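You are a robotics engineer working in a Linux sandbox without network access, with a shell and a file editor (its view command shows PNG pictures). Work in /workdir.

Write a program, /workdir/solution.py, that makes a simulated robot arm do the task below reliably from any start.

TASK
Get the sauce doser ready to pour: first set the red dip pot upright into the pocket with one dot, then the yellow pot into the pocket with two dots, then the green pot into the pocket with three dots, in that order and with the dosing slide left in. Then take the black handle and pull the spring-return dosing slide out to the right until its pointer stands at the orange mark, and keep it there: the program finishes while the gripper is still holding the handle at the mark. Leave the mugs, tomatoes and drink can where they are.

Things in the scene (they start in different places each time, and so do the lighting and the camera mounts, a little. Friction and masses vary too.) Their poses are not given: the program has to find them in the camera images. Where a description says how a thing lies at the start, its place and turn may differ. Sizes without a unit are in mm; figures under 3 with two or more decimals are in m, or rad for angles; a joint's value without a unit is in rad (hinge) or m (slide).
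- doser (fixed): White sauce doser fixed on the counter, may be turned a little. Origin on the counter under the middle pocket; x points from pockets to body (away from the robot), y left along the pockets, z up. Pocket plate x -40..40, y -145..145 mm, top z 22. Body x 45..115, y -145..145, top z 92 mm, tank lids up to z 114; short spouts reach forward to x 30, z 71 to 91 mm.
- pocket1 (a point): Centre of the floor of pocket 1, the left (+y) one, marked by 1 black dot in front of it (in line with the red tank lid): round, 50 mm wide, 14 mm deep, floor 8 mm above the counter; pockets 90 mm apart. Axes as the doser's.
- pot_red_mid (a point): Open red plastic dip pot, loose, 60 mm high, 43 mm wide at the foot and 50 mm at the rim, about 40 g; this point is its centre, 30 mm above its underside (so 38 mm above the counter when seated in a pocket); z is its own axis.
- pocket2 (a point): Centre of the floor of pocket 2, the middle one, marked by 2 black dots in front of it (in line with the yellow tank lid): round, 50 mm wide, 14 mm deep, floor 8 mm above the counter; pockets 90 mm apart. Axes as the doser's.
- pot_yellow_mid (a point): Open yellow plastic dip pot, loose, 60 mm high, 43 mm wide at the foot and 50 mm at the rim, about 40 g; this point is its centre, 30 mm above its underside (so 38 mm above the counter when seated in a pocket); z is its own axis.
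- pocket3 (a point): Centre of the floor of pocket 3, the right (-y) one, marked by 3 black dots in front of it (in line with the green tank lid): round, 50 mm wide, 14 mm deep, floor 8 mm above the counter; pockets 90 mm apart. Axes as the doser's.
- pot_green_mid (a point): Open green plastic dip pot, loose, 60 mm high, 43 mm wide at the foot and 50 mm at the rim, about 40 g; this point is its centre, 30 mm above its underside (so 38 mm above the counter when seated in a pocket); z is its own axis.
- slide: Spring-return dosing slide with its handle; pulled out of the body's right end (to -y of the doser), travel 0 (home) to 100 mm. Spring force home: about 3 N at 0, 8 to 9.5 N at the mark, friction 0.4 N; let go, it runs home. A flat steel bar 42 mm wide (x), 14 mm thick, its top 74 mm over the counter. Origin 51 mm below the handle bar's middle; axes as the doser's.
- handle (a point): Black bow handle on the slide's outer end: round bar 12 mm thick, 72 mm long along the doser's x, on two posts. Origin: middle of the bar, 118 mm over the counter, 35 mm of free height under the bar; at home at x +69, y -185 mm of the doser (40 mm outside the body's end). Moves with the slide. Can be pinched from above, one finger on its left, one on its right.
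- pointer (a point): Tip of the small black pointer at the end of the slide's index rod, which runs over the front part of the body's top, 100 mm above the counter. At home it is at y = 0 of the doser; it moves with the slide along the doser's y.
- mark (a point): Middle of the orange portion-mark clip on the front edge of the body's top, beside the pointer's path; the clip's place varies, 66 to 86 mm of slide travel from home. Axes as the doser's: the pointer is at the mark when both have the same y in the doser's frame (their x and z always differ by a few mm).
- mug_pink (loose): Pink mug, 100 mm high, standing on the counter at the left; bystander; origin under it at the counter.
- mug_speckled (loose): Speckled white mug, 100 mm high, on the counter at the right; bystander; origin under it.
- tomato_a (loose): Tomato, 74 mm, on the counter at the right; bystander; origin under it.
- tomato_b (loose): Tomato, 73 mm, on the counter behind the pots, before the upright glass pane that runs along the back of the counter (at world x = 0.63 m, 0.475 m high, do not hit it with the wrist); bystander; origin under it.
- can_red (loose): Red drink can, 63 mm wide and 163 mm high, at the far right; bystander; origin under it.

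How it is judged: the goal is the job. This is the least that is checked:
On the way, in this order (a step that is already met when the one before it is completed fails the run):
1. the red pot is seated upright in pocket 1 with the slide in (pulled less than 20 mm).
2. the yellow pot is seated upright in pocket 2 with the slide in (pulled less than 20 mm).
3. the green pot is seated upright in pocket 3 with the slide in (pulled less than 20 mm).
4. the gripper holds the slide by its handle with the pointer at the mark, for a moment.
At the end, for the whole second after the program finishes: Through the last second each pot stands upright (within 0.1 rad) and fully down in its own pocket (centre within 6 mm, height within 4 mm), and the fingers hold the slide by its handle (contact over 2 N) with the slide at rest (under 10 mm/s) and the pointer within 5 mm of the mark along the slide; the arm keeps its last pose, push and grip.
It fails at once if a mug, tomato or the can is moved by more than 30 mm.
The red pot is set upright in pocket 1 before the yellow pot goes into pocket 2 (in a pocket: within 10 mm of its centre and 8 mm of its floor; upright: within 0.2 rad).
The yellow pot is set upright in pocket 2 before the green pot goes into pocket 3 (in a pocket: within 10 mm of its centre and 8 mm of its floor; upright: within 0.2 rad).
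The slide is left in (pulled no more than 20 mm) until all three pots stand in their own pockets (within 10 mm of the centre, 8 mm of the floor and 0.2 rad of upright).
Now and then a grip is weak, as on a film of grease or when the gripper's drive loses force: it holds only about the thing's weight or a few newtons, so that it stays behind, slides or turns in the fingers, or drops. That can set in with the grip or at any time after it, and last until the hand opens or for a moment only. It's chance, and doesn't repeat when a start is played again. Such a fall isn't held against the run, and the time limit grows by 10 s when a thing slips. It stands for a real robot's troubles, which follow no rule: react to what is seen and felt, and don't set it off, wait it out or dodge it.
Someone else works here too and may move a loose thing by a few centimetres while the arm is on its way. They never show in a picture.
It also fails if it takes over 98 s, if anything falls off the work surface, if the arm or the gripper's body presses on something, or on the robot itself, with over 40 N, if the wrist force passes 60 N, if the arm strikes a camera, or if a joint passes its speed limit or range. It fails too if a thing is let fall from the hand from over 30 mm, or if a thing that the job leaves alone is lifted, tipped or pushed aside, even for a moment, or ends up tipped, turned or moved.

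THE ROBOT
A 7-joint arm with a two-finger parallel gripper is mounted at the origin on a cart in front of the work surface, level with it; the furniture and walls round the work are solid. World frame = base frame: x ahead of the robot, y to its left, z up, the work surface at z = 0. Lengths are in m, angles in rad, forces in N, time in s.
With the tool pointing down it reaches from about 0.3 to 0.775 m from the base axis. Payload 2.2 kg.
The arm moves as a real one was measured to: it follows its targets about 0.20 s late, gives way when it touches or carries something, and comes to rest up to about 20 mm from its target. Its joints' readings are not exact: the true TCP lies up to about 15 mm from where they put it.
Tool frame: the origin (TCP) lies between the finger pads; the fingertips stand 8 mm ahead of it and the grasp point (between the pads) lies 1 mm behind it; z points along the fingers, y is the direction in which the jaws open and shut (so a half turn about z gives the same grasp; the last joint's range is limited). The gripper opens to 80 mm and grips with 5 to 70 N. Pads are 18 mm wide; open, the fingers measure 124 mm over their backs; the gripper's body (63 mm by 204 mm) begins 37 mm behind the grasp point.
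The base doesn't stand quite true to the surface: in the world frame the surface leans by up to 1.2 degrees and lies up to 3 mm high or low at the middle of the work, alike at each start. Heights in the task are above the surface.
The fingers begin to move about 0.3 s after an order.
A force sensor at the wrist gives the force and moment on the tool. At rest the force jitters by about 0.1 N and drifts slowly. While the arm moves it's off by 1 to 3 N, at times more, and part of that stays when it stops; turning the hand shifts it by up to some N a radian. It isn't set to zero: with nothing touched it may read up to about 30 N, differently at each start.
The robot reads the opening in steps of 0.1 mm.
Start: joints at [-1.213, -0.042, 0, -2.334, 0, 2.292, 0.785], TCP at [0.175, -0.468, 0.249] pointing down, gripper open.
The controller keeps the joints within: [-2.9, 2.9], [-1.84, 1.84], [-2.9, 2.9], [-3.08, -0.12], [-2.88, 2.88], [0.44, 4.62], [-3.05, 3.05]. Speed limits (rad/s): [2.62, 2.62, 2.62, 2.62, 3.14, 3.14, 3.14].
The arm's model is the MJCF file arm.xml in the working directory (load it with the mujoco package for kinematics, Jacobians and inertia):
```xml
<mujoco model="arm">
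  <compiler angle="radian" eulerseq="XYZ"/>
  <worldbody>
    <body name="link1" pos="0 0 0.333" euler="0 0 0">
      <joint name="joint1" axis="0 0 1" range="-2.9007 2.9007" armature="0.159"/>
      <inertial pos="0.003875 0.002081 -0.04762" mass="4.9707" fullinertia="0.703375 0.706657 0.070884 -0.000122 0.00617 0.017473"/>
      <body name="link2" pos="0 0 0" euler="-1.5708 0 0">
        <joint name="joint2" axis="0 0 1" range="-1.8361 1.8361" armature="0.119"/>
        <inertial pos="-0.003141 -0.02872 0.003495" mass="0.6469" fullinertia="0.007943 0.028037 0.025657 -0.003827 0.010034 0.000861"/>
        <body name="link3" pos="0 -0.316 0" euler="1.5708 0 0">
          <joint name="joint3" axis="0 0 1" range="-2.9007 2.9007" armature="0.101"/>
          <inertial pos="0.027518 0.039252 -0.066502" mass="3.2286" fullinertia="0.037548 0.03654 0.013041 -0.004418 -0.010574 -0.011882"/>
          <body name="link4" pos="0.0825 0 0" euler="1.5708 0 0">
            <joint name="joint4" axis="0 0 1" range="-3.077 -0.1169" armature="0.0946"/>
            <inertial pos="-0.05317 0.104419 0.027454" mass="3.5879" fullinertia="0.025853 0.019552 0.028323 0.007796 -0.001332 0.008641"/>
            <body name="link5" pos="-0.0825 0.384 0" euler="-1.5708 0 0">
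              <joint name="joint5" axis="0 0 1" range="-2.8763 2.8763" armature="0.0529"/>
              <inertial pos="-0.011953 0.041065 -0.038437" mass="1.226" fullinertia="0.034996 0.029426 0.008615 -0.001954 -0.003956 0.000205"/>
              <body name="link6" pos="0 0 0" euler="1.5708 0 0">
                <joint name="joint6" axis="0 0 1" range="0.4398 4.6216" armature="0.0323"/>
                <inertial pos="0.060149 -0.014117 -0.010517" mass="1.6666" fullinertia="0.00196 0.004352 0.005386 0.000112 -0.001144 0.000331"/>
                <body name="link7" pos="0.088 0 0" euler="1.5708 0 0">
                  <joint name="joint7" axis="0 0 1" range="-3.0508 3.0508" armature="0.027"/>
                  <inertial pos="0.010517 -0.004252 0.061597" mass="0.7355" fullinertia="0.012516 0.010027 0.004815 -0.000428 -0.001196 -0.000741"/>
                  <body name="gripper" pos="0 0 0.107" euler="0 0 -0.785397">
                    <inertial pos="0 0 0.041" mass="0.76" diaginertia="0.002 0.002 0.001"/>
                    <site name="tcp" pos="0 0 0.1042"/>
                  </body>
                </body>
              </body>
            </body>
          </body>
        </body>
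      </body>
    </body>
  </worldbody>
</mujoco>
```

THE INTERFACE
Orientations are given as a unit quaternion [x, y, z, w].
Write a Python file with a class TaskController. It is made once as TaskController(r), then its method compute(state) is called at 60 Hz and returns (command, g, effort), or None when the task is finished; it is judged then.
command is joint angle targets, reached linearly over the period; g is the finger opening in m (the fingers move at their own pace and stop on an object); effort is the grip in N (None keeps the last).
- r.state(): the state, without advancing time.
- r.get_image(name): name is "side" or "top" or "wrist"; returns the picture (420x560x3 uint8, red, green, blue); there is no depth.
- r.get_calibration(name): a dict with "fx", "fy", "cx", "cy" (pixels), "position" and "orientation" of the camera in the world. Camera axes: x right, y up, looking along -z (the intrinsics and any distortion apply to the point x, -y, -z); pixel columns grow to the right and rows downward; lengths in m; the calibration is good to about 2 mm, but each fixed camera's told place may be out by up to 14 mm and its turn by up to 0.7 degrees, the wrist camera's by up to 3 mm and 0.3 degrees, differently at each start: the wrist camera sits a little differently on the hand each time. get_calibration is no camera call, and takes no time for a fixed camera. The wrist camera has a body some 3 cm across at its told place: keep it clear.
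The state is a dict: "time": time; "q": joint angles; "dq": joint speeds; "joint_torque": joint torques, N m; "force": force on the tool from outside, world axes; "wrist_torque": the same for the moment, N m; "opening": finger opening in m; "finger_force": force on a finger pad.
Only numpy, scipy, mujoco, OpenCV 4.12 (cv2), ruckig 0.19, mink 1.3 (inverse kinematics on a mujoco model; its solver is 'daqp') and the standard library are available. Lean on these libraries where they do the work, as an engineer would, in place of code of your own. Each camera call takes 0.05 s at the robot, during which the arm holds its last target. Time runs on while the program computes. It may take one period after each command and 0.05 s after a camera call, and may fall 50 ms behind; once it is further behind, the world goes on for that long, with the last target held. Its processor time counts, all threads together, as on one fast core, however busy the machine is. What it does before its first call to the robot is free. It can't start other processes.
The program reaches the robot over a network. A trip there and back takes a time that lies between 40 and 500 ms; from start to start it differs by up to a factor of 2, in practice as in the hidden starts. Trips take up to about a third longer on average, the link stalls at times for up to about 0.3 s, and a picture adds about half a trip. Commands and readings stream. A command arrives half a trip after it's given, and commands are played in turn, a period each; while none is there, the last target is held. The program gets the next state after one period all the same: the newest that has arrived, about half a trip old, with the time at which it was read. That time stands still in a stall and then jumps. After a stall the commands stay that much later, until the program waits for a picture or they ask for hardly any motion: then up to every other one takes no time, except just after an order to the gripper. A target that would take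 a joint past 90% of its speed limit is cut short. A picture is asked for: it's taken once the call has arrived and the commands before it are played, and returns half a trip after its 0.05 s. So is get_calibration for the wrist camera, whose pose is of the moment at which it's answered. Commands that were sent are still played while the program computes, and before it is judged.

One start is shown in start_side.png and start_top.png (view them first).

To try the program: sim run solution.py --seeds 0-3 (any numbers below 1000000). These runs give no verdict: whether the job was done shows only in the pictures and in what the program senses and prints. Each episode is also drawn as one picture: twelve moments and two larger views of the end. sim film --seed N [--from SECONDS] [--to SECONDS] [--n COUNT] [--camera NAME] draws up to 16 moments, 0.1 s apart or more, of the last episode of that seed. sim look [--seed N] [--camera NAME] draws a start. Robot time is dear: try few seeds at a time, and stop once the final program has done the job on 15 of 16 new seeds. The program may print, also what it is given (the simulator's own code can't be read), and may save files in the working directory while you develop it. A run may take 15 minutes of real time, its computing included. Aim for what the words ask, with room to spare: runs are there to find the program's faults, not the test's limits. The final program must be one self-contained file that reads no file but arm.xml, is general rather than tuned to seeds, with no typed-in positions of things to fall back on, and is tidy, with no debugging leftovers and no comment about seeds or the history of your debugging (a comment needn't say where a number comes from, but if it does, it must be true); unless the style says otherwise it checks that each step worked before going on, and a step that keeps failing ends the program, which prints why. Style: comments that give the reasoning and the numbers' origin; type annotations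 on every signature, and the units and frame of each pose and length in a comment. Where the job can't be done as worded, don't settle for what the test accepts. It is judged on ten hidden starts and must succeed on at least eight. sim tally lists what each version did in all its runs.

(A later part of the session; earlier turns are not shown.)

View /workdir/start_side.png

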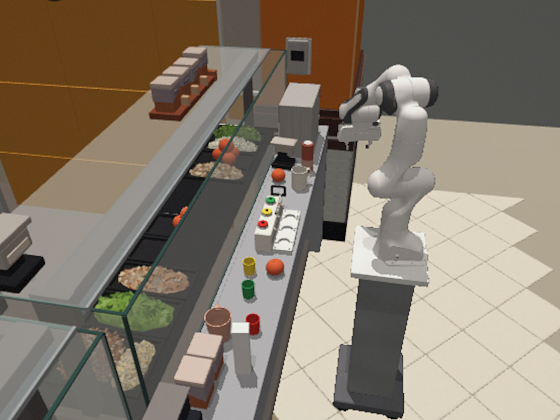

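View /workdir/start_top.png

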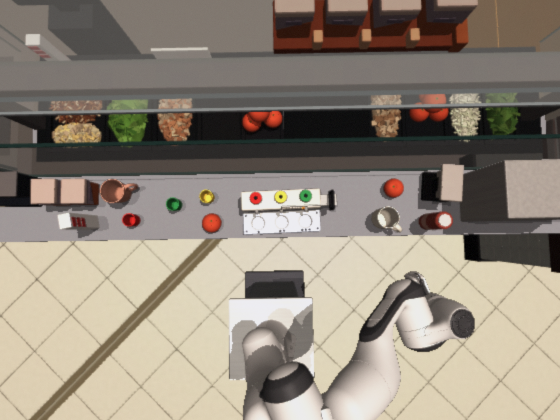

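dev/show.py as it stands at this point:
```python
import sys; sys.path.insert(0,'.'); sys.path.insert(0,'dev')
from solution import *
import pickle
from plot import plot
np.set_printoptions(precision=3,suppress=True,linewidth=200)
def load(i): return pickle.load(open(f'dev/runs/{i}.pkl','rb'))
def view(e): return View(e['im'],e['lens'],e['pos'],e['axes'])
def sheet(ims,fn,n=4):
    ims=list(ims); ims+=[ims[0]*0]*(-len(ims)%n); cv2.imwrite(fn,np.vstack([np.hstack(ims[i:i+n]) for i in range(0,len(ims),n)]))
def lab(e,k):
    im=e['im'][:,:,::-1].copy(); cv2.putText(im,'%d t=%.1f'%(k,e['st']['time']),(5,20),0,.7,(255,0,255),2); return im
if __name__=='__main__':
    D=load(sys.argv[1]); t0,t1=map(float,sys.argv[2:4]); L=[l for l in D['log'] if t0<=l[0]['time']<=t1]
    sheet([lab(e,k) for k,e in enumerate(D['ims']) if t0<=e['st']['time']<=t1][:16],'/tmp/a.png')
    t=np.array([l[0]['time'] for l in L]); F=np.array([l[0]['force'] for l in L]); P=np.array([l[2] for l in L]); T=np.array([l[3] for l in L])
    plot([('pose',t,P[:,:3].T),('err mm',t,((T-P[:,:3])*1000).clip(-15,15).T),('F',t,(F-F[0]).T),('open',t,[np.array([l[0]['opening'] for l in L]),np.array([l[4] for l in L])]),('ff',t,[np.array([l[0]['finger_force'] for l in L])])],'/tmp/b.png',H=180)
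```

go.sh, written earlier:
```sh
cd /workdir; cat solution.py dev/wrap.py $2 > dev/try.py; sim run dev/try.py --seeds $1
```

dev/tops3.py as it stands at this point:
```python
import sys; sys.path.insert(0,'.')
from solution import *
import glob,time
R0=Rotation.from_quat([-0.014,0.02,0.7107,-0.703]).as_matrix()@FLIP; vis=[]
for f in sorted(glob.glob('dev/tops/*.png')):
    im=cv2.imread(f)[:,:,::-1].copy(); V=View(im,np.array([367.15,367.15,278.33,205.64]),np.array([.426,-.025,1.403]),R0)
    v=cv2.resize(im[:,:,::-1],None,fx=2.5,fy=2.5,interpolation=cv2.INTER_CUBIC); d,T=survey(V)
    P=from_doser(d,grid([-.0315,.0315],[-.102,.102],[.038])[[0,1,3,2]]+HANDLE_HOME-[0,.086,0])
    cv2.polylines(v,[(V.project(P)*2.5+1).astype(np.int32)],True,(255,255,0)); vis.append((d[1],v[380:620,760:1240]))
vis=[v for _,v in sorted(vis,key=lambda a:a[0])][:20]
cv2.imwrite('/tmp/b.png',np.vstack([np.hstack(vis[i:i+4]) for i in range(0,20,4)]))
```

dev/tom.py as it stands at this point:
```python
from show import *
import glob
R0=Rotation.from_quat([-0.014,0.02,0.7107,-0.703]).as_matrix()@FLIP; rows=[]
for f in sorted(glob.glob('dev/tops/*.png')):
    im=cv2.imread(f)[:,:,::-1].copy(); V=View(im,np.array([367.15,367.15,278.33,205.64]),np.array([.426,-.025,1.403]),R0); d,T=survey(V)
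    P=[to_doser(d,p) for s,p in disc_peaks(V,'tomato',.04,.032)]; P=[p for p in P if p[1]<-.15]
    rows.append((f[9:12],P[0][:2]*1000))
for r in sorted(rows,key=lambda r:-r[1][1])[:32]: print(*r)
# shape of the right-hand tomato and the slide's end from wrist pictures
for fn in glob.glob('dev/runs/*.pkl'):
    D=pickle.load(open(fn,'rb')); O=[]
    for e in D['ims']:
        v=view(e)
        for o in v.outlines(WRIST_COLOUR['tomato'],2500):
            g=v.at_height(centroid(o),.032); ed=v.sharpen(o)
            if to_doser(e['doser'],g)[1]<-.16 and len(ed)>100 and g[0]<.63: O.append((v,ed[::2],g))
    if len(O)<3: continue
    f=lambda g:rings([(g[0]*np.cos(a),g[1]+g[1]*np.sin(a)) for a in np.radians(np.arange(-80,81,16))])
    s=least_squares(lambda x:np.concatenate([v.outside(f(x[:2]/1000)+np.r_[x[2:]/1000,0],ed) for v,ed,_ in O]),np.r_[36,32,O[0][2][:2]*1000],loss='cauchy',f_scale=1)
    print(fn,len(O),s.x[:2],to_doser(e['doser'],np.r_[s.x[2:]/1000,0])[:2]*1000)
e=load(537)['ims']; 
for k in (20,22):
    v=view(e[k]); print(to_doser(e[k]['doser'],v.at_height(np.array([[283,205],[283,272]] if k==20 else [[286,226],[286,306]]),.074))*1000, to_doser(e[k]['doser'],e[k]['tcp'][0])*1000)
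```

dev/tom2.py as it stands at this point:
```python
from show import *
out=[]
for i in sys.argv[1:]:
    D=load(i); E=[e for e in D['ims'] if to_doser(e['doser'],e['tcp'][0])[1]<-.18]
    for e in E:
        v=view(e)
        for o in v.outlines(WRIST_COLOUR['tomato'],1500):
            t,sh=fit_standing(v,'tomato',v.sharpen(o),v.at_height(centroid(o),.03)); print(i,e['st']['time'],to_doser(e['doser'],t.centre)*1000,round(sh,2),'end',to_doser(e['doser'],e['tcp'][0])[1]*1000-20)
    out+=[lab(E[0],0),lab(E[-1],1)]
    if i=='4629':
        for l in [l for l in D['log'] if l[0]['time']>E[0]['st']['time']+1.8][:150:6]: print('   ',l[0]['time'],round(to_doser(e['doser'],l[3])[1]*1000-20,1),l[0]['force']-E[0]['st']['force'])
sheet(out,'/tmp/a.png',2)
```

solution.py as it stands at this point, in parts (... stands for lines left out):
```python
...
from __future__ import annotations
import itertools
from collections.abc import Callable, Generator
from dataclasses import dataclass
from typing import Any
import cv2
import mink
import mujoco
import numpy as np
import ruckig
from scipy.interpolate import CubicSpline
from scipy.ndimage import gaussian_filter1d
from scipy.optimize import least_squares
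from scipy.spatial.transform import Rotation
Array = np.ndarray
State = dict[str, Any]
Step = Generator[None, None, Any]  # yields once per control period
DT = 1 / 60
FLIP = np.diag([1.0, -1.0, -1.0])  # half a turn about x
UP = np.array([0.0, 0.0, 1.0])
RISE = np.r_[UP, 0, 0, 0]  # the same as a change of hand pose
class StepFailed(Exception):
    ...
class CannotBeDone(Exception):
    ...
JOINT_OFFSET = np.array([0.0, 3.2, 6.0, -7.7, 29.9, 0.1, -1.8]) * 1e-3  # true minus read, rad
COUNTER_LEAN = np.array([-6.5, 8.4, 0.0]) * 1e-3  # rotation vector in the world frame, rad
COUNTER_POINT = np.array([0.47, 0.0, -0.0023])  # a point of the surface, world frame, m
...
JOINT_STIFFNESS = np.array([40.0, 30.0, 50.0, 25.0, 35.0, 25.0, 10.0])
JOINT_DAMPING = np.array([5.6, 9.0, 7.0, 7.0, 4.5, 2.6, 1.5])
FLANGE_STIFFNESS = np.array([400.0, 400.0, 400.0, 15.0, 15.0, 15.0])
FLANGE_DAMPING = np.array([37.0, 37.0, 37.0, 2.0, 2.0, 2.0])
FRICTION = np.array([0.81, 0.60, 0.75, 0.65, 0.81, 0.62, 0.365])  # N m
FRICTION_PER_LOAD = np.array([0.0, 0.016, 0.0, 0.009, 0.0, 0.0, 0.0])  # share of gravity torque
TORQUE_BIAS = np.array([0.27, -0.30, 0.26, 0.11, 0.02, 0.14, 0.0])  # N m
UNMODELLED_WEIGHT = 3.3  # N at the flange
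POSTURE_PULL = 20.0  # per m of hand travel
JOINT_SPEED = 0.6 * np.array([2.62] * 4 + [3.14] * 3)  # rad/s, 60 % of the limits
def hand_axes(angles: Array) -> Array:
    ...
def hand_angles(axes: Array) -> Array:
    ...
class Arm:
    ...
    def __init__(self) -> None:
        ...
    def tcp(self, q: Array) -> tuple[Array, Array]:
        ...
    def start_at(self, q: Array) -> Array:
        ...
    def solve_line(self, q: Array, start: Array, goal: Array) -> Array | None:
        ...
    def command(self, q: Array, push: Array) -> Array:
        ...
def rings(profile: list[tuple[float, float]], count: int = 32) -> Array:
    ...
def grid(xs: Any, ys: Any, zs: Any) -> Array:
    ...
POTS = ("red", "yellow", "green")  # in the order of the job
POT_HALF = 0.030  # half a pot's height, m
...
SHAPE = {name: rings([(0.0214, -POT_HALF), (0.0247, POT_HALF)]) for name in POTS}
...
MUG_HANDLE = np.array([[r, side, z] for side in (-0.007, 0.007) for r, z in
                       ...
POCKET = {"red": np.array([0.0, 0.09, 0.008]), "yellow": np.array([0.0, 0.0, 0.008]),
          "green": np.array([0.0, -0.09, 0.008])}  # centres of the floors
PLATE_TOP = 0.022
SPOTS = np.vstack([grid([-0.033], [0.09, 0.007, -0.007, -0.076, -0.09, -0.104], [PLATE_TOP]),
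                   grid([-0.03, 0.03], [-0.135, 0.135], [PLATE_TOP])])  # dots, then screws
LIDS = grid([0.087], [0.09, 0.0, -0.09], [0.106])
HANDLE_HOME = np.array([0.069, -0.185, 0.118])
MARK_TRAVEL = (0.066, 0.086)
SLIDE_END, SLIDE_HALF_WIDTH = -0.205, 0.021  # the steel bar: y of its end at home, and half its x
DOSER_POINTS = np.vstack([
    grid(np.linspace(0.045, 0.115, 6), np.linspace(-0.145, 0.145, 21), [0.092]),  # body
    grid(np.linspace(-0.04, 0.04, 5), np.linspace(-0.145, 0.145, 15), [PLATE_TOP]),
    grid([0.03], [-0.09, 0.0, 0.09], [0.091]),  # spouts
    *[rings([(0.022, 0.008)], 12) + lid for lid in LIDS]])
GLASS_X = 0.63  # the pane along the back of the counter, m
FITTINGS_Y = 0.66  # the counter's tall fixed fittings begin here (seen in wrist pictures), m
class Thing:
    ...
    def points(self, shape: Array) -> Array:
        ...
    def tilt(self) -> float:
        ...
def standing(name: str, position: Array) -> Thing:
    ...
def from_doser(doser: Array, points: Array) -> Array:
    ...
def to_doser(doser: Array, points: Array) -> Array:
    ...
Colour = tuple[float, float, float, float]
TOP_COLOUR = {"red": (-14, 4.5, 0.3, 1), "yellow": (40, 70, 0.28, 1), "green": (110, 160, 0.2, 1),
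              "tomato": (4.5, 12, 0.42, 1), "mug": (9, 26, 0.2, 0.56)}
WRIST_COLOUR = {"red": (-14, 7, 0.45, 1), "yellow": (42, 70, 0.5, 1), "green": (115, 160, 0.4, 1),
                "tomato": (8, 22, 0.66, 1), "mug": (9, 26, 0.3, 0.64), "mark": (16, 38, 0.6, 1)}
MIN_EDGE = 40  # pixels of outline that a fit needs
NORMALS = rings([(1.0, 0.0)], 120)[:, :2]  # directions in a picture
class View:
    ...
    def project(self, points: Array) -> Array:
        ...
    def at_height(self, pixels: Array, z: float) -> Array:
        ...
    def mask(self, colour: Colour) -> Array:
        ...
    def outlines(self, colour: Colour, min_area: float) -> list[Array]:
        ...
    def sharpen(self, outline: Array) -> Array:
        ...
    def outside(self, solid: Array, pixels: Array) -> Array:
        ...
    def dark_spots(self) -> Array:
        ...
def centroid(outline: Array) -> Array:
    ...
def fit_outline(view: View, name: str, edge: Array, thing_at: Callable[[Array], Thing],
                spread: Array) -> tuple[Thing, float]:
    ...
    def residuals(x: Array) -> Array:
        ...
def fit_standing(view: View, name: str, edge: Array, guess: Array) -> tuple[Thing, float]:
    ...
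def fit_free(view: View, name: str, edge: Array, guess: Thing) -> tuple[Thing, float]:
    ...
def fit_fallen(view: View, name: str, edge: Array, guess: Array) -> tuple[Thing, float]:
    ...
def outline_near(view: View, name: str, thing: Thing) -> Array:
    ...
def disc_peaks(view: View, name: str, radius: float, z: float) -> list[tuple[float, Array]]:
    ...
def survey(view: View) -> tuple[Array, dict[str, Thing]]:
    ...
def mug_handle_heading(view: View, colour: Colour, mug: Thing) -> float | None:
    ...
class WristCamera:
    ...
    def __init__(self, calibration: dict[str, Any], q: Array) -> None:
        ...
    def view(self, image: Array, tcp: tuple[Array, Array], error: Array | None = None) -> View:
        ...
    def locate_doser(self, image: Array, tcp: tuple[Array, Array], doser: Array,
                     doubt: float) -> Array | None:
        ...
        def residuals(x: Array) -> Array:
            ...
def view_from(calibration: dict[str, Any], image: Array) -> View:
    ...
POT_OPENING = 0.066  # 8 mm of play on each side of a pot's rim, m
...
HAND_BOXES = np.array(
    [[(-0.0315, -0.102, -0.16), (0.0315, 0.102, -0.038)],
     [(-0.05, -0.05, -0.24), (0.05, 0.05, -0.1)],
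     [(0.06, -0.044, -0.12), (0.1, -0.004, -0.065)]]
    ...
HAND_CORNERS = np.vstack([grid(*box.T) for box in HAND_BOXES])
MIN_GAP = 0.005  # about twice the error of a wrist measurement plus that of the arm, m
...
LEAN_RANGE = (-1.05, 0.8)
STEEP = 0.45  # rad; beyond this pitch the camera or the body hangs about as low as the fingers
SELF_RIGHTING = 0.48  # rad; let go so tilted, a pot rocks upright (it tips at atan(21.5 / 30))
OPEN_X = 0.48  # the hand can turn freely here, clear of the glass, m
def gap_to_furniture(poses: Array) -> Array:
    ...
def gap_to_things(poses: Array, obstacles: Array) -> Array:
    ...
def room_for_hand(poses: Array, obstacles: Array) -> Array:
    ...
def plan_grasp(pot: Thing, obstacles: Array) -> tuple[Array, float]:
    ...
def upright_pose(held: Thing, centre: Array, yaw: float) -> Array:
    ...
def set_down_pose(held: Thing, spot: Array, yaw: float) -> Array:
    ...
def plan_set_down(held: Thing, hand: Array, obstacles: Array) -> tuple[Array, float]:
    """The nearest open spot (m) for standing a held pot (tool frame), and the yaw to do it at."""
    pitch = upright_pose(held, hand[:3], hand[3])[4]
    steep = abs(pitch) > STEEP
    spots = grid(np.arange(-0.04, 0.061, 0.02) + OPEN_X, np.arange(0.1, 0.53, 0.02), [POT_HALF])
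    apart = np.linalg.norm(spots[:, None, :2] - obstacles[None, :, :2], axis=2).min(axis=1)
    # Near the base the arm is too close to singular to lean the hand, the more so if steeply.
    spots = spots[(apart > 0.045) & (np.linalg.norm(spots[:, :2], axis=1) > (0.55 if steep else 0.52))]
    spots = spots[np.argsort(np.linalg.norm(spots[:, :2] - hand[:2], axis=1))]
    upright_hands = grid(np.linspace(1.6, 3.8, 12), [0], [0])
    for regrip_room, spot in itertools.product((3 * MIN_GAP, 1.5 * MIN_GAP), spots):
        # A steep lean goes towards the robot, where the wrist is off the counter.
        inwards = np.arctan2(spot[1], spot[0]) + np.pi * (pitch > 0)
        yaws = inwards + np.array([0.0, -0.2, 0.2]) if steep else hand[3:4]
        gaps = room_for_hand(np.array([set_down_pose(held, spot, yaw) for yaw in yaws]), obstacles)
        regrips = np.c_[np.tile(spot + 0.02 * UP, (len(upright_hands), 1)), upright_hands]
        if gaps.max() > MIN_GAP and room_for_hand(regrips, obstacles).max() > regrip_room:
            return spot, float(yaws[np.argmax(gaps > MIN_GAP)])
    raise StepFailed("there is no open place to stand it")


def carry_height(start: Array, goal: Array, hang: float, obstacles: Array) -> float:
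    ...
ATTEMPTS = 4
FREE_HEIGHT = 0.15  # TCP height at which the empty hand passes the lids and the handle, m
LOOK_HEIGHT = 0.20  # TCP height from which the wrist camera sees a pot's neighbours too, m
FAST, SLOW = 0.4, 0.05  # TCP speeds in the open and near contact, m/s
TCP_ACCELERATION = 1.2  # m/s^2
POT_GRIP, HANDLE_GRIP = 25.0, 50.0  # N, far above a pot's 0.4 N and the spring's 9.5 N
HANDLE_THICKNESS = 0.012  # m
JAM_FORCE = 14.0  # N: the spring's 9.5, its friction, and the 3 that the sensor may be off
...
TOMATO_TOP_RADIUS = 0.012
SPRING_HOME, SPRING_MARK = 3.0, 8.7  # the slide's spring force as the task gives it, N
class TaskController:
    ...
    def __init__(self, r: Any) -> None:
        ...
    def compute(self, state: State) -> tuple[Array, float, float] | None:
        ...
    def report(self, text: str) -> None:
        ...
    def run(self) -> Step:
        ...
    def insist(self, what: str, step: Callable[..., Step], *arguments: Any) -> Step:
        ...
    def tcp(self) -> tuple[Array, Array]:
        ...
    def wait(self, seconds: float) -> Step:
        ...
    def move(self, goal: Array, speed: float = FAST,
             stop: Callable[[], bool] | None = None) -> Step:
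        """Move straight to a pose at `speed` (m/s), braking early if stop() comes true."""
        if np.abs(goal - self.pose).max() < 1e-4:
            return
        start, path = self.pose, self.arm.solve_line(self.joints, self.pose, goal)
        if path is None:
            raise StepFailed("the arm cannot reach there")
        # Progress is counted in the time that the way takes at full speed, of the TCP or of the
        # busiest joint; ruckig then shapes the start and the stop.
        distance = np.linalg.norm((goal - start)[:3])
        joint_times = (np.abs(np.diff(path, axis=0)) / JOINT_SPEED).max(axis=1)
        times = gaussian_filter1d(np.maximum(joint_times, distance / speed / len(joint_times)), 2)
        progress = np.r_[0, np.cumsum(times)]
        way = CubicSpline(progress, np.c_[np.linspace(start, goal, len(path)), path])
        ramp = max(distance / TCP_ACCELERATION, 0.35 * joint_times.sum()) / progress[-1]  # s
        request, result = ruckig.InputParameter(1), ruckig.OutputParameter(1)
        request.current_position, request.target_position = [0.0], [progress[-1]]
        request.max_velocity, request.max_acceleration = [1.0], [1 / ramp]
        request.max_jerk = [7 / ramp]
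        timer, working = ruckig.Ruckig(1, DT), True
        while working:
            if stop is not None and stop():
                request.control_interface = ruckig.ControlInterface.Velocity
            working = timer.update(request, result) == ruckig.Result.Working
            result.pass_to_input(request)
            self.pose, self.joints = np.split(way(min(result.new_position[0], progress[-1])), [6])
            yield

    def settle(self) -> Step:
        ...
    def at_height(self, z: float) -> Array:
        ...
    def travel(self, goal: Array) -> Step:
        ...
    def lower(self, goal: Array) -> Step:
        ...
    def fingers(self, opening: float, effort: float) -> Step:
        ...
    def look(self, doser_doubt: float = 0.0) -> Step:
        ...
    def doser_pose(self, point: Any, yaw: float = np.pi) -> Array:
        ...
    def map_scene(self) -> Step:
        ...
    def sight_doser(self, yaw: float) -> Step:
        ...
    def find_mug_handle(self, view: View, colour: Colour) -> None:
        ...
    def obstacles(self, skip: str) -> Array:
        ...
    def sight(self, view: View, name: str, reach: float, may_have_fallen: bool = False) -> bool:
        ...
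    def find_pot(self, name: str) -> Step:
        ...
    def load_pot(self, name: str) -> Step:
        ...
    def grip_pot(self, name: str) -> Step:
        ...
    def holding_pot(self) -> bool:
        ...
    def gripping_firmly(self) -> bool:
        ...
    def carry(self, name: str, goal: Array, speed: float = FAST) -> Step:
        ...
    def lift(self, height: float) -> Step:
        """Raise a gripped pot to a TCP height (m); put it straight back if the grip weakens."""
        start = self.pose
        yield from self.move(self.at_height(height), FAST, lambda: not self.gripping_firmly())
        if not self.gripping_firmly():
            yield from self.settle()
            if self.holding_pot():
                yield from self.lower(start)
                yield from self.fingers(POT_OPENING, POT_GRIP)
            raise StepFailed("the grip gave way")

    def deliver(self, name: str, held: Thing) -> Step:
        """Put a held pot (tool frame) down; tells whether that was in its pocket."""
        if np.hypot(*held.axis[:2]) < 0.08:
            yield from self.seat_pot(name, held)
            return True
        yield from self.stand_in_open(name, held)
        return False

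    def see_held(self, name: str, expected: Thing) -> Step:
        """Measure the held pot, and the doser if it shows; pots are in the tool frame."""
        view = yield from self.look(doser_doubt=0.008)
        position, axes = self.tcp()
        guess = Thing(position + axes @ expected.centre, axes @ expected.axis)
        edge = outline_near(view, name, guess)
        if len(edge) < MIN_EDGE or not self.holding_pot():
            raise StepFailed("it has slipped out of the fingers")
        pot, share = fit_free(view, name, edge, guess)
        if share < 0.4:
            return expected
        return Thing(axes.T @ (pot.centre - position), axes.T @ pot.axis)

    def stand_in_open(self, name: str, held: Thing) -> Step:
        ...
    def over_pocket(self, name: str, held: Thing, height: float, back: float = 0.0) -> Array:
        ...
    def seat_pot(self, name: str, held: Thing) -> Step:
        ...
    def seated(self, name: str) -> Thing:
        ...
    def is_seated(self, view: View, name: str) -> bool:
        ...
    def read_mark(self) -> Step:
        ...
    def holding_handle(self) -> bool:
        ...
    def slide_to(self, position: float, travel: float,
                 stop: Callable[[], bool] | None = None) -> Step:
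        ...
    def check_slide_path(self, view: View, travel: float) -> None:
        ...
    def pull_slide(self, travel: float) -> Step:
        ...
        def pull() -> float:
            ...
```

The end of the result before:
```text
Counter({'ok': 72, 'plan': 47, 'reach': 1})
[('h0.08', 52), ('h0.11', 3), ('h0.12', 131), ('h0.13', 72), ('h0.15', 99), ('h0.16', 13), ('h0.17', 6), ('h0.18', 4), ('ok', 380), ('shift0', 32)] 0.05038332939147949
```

```bash
cd /workdir; cat > dev/topple.py <<'E'

_B2=TaskController
class TaskController(_B2):
    def map_scene(s):
        yield from super().map_scene()
        yield from s.find_pot('red'); p=s.things['red'].centre; ob=s.obstacles('red'); rng=np.random.default_rng(s.id); best=None
        for h in rng.uniform(-np.pi,np.pi,40):
            d=np.array([np.cos(h),np.sin(h),0]); line=p+np.linspace(-.05,.085,12)[:,None]*d
            sc=min(.05,np.linalg.norm(line[:,None,:2]-ob[None,:,:2],axis=2).min(),line[-1,0]-.39,.58-line[-1,0])
            P=np.c_[line[:8,:2],np.tile([.06,np.pi,0,0],(8,1))]; sc=min(sc,.03+room_for_hand(P,ob).min())
            if best is None or sc>best[0]: best=sc,d
        d=best[1]; print('topple',best); s.opening=0.001
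        yield from s.travel(np.r_[(p-.05*d)[:2],.06,np.pi,0,0]); yield from s.move(np.r_[(p+.025*d)[:2],.06,np.pi,0,0],.08); yield from s.settle(); s.report('toppled')
    def grip_pot(s,n):
        print('   pot',s.things[n].centre.round(3),s.things[n].axis.round(2))
        h=yield from super().grip_pot(n); print('   grasp',s.pose.round(2)); return h
    def load_pot(s,n):
        if n!='red': raise CannotBeDone('test over')
        yield from super().load_pot(n)
E
bash dev/go.sh 1,3,5,9 dev/topple.py
```

```text
seed 1: ran (20.43 s, 0.25 s of it while the program computed)
  peaks (forces smoothed over 0.04 s; joint_speed as a share of its limit): {'wrist_N': 4.35, 'joint_speed': 0.6}
  printed:
    id 2189 delay 0.19169999999999998
    topple (0.05, array([-0.37691056, -0.92624966,  0.        ]))
      8.8 s  toppled
       pot [0.477 0.196 0.03 ] [0. 0. 1.]
     14.0 s  red pot gripped with 39 mm of room
       grasp [ 0.48  0.2   0.05  3.14 -0.    0.  ]
     19.1 s  red pot is seated, 0.5 mm off centre
     19.1 s  stopping: test over
seed 3: ran (21.01 s, 0.3 s of it while the program computed)
  peaks (forces smoothed over 0.04 s; joint_speed as a share of its limit): {'wrist_N': 3.1, 'joint_speed': 0.6}; upsets: ['pot_red was moved 25 mm at 4.7 s']
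  printed:
    id 6627 delay 0.2
    topple (np.float64(0.045732306987047194), array([0.87213445, 0.48926629, 0.        ]))
      8.6 s  toppled
       pot [0.506 0.144 0.03 ] [0. 0. 1.]
     13.8 s  red pot gripped with 27 mm of room
       grasp [0.51 0.14 0.05 3.14 0.   0.  ]
     19.7 s  red pot is seated, 0.7 mm off centre
     19.7 s  stopping: test over
seed 5: ran (20.73 s, 0.32 s of it while the program computed)
  peaks (forces smoothed over 0.04 s; joint_speed as a share of its limit): {'wrist_N': 6.76, 'joint_speed': 0.6}
  printed:
    id 3362 delay 0.19169999999999998
    topple (np.float64(0.044121954407863734), array([-0.83193885,  0.55486732,  0.        ]))
      8.7 s  toppled
       pot [0.466 0.217 0.03 ] [0. 0. 1.]
     14.0 s  red pot gripped with 15 mm of room
       grasp [ 0.47  0.22  0.05  2.62  0.   -0.  ]
     19.4 s  red pot is seated, 0.7 mm off centre
     19.4 s  stopping: test over
seed 9: ran (21.43 s, 0.57 s of it while the program computed)
  peaks (forces smoothed over 0.04 s; joint_speed as a share of its limit): {'wrist_N': 4.05, 'joint_speed': 0.6}; upsets: ['pot_red was moved 22 mm at 5.9 s']
  printed:
    id 7394 delay 0.1833
    topple (np.float64(0.035148674361407756), array([ 0.70325671, -0.710936  ,  0.        ]))
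      9.3 s  toppled
       pot [0.519 0.319 0.03 ] [0. 0. 1.]
     14.4 s  red pot gripped with 29 mm of room
       grasp [ 0.52  0.32  0.05  3.14  0.   -0.  ]
     20.1 s  red pot is seated, 0.7 mm off centre
     20.1 s  stopping: test over
seed 1 drawn, picture: /workdir/pics/film_31_1.png
seed 3 drawn, picture: /workdir/pics/film_31_3.png
seed 5 drawn, picture: /workdir/pics/film_31_5.png
seed 9 drawn, picture: /workdir/pics/film_31_9.png
4 run
```

```bash
cd /workdir; python - <<'E'
s=open('dev/topple.py').read()
a=s.index("        yield from s.find_pot('red')"); b=s.index("    def grip_pot")
s=s[:a]+'''        yield from s.find_pot('red'); held=yield from s.grip_pot('red'); ob=s.obstacles('red')
        fake=Thing(held.centre,np.array([1.,0,0])); spot,yaw=plan_set_down(fake,s.pose,ob); g=set_down_pose(fake,spot,yaw); g[0]+=.01
        g[2]=.001-(held.points(SHAPE['red'])@hand_axes(g[3:])[2]).min(); g[4]=-.85; g[2]=.002-(held.points(SHAPE['red'])@hand_axes(g[3:])[2]).min()
        yield from s.travel(g); yield from s.fingers(POT_OPENING,25); s.things['red']=standing('red',g); s.report('toppled')
        turn={2189:None,6627:1.5,3362:0.2}.get(s.id,2.0)
        if turn is not None:
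            yield from s.find_pot('red'); held=yield from s.grip_pot('red'); z=s.pose[2]
            yield from s.travel(np.r_[.47,s.pose[1],z+.001,turn,s.pose[4:]]); yield from s.fingers(POT_OPENING,25); s.things['red']=standing('red',s.pose); s.report('turned')
'''+s[b:]
open('dev/topple.py','w').write(s)
E
bash dev/go.sh 1,3,5 dev/topple.py
```

```text
seed 1: ran (48.37 s, 0.41 s of it while the program computed)
  peaks (forces smoothed over 0.04 s; joint_speed as a share of its limit): {'wrist_N': 4.23, 'joint_speed': 0.77}
  printed:
    id 2189 delay 0.19169999999999998
       pot [0.498 0.259 0.03 ] [0. 0. 1.]
      9.2 s  red pot gripped with 29 mm of room
       grasp [ 0.5   0.26  0.05  3.14 -0.    0.  ]
     15.4 s  toppled
       pot [0.497 0.246 0.026] [-0.78 -0.62 -0.01]
     24.4 s  red pot gripped with 15 mm of room
       grasp [ 0.49  0.24  0.02  3.81  0.45 -0.  ]
     33.4 s  red pot stood in the open
       pot [0.501 0.24  0.03 ] [0. 0. 1.]
     41.8 s  red pot gripped with 30 mm of room
       grasp [ 0.5   0.24  0.05  3.14  0.   -0.  ]
     47.0 s  red pot is seated, 0.5 mm off centre
     47.0 s  stopping: test over
seed 3: ran (58.34 s, 0.47 s of it while the program computed)
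  peaks (forces smoothed over 0.04 s; joint_speed as a share of its limit): {'wrist_N': 7.64, 'joint_speed': 0.79}; upsets: ['pot_red was moved 25 mm at 4.7 s']
  printed:
    id 6627 delay 0.2
       pot [0.451 0.129 0.03 ] [0. 0. 1.]
      9.2 s  red pot gripped with 19 mm of room
       grasp [ 0.45  0.13  0.05  3.05 -0.    0.  ]
     14.8 s  toppled
       pot [0.514 0.173 0.023] [-0.93 -0.36  0.02]
     23.8 s  red pot gripped with 14 mm of room
       grasp [ 0.5   0.17  0.02  3.51  0.15 -0.  ]
     27.7 s  turned
       pot [0.47  0.154 0.021] [0.08 1.   0.02]
     34.9 s  red pot gripped with 12 mm of room
       grasp [0.47 0.17 0.02 1.49 0.15 0.  ]
     42.4 s  red pot stood in the open
       pot [0.522 0.181 0.03 ] [0. 0. 1.]
     51.1 s  red pot gripped with 22 mm of room
       grasp [0.52 0.18 0.05 3.14 0.   0.  ]
     56.9 s  red pot is seated, 0.8 mm off centre
     56.9 s  stopping: test over
seed 5: ran (10.54 s, 0.21 s of it while the program computed)
  peaks (forces smoothed over 0.04 s; joint_speed as a share of its limit): {'wrist_N': 1.84, 'joint_speed': 0.6}
  printed:
    id 3362 delay 0.19169999999999998
       pot [0.52  0.195 0.03 ] [0. 0. 1.]
      9.2 s  red pot gripped with 18 mm of room
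       grasp [ 0.52  0.2   0.05  3.14 -0.   -0.  ]
      9.2 s  stopping: there is no open place to stand it
seed 1 drawn, picture: /workdir/pics/film_34_1.png
seed 3 drawn, picture: /workdir/pics/film_34_3.png
seed 5 drawn, picture: /workdir/pics/film_34_5.png
3 run
```

```bash
cd /workdir; sim film --seed 3 --from 33 --to 48 --n 16 --camera wrist; sim film --seed 3 --from 35 --to 46 --n 8 --camera side; python dev/show.py 6627 33 48
```

View /workdir/pics/part_4_3.png

View /workdir/pics/part_5_3.png

```text
picture: /workdir/pics/part_4_3.png
picture: /workdir/pics/part_5_3.png
```

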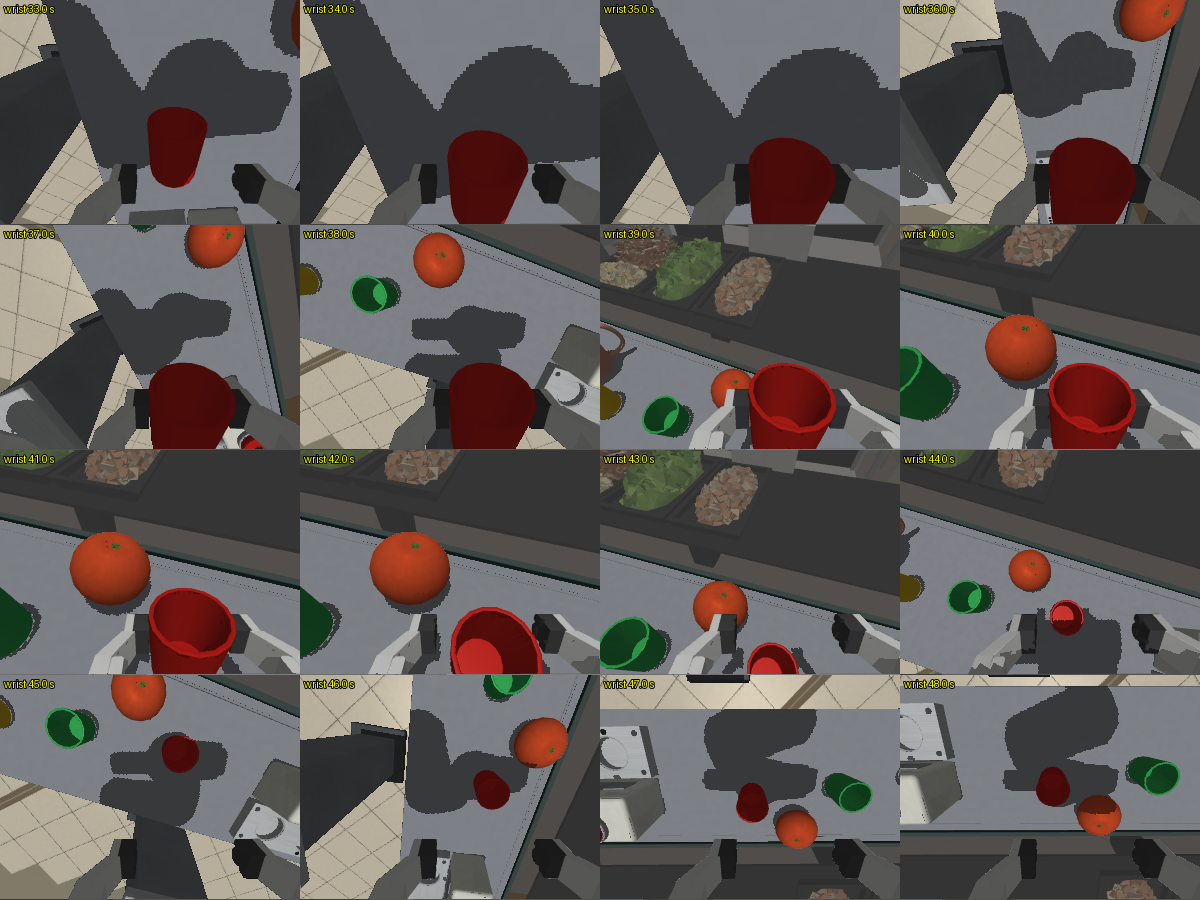

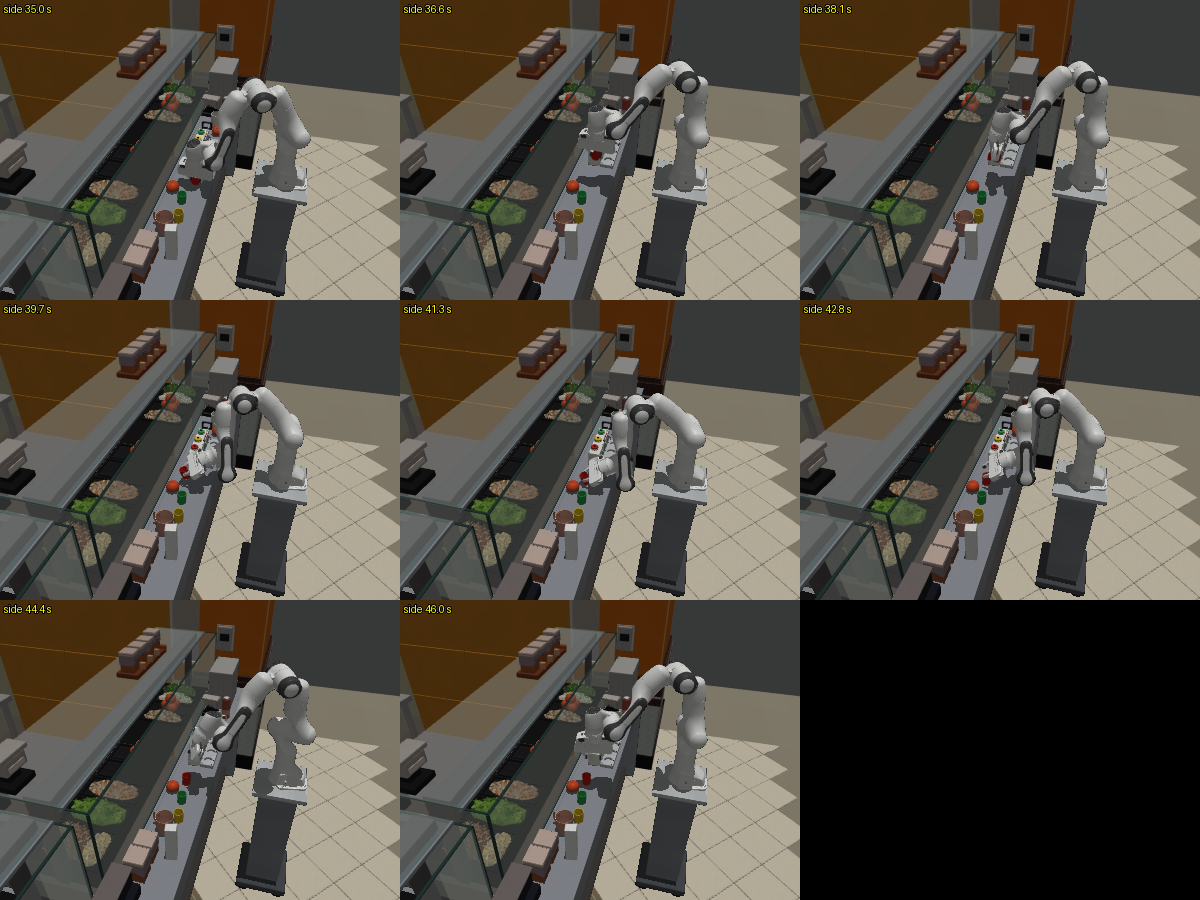

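```bash
cd /workdir; python - <<'E'
s=open('solution.py').read()
s=s.replace('''        """Move straight to a pose at `speed` (m/s), braking early if stop() comes true."""
        if np.abs(goal - self.pose).max() < 1e-4:
            return
''','''        """Move straight to a pose at `speed` (m/s); tells whether stop() made it brake early."""
        if np.abs(goal - self.pose).max() < 1e-4:
            return False
''')
s=s.replace('''        timer, working = ruckig.Ruckig(1, DT), True
        while working:
            if stop is not None and stop():
''','''        timer, working, stopped = ruckig.Ruckig(1, DT), True, False
        while working:
            if stop is not None and stop():
                stopped = True
''')
s=s.replace('''progress[-1])), [6])
            yield
''','''progress[-1])), [6])
            yield
        return stopped
''')
s=s.replace('''        yield from self.move(self.at_height(height), FAST, lambda: not self.gripping_firmly())
        if not self.gripping_firmly():
''','''        if (yield from self.move(self.at_height(height), FAST, lambda: not self.gripping_firmly())):
''')
s=s.replace('''        if np.hypot(*held.axis[:2]) < 0.08:
            yield from self.seat_pot(name, held)
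            return True
        yield from self.stand_in_open(name, held)
        return False
''','''        grasp, before = self.pose, self.things[name]
        upright_hand = np.hypot(*held.axis[:2]) < 0.08
        try:
            yield from (self.seat_pot if upright_hand else self.stand_in_open)(name, held)
        except StepFailed:
            if self.opening == 0.0 and self.holding_pot():  # never start over with a pot in hand
                yield from self.travel(grasp + 0.025 * RISE)
                yield from self.lower(grasp)
                yield from self.fingers(POT_OPENING, POT_GRIP)
                self.things[name] = before
            raise
        return bool(upright_hand)
''')
s=s.replace('''        if share < 0.4:
            return expected
''','''        if share < 0.3:
            raise StepFailed("it has shifted too far in the fingers")
''')
s=s.replace('''    # Near the base the arm is too close to singular to lean the hand, the more so if steeply.
    spots = spots[(apart > 0.045) & (np.linalg.norm(spots[:, :2], axis=1) > (0.55 if steep else 0.52))]
''','''    # Near the base the arm is too close to singular to lean the hand. A steep lean needs more
    # reach still, and more room, because the pot's rim then overhangs its foot.
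    min_reach, min_apart = (0.55, 0.06) if steep else (0.52, 0.045)
    spots = spots[(apart > min_apart) & (np.linalg.norm(spots[:, :2], axis=1) > min_reach)]
''')
open('solution.py','w').write(s)
E
cat > dev/margins.py <<'E'
from show import *
import glob
R0=Rotation.from_quat([-0.014,0.02,0.7107,-0.703]).as_matrix()@FLIP; S={n:[] for n in SHAPE}; N={n:[] for n in SHAPE}; L={n:[] for n in POTS}
for f in sorted(glob.glob('dev/tops/*.png')):
    V=View(cv2.imread(f)[:,:,::-1].copy(),np.array([367.15,367.15,278.33,205.64]),np.array([.426,-.025,1.403]),R0); d,T=survey(V)
    for n,sh in SHAPE.items():
        P=[(s,p) for s,p in disc_peaks(V,n,1.1*sh[:,0].max(),sh[:,2].max()) if to_doser(d,p)[1]>.145]; S[n].append(P[0][0]); N[n].append(max([s for s,p in P[1:] if np.linalg.norm(p-P[0][1])>.03],default=0)/P[0][0])
    for n,l in zip(POTS,from_doser(d,LIDS)): L[n].append(max(s for s,p in disc_peaks(V,n,.021,.106) if np.linalg.norm(p-l)<.02))
for n in S: print(n,np.sort(S[n])[:4],'rival',np.sort(N[n])[-3:],'lid',np.sort(L[n])[:3] if n in L else '')
out=[]
for fn in sorted(glob.glob('dev/runs/*.pkl')):
    I=pickle.load(open(fn,'rb'))['ims']
    for e,e2 in zip(I[2:],I[3:]):
        if abs(e['pose'][2]-.2)<.001 and e['pose'][1]>.36 and abs(e['pose'][4])<1e-3:
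            v=view(e); im=lab(e,0)
            for n,t in e2['things'].items(): cv2.polylines(im,[cv2.convexHull(v.project(Thing(*t).points(SHAPE[n])).round().astype(np.int32))],True,(255,255,0))
            for u in v.project(Rotation.from_euler('z',e2['head']).apply(MUG_HANDLE)+e2['things']['mug'][0]): cv2.circle(im,tuple(u.round().astype(int)),3,(0,255,0),-1)
            out.append(cv2.resize(im,None,fx=.7,fy=.7,interpolation=cv2.INTER_AREA))
print(len(out)); sheet(out[:30],'/tmp/a.png',5)
E
python dev/margins.py
```

View /tmp/a.png

```text
red [0.555 0.771 0.782 0.793] rival [0. 0. 0.] lid [0.807 0.81  0.816]
yellow [0.484 0.652 0.742 0.781] rival [0.    0.    0.407] lid [0.785 0.804 0.823]
green [0.644 0.767 0.784 0.787] rival [0. 0. 0.] lid [0.809 0.823 0.827]
tomato [0.708 0.718 0.718 0.727] rival [0. 0. 0.] lid 
mug [0.575 0.583 0.587 0.587] rival [0.803 0.891 0.953] lid 
23
```

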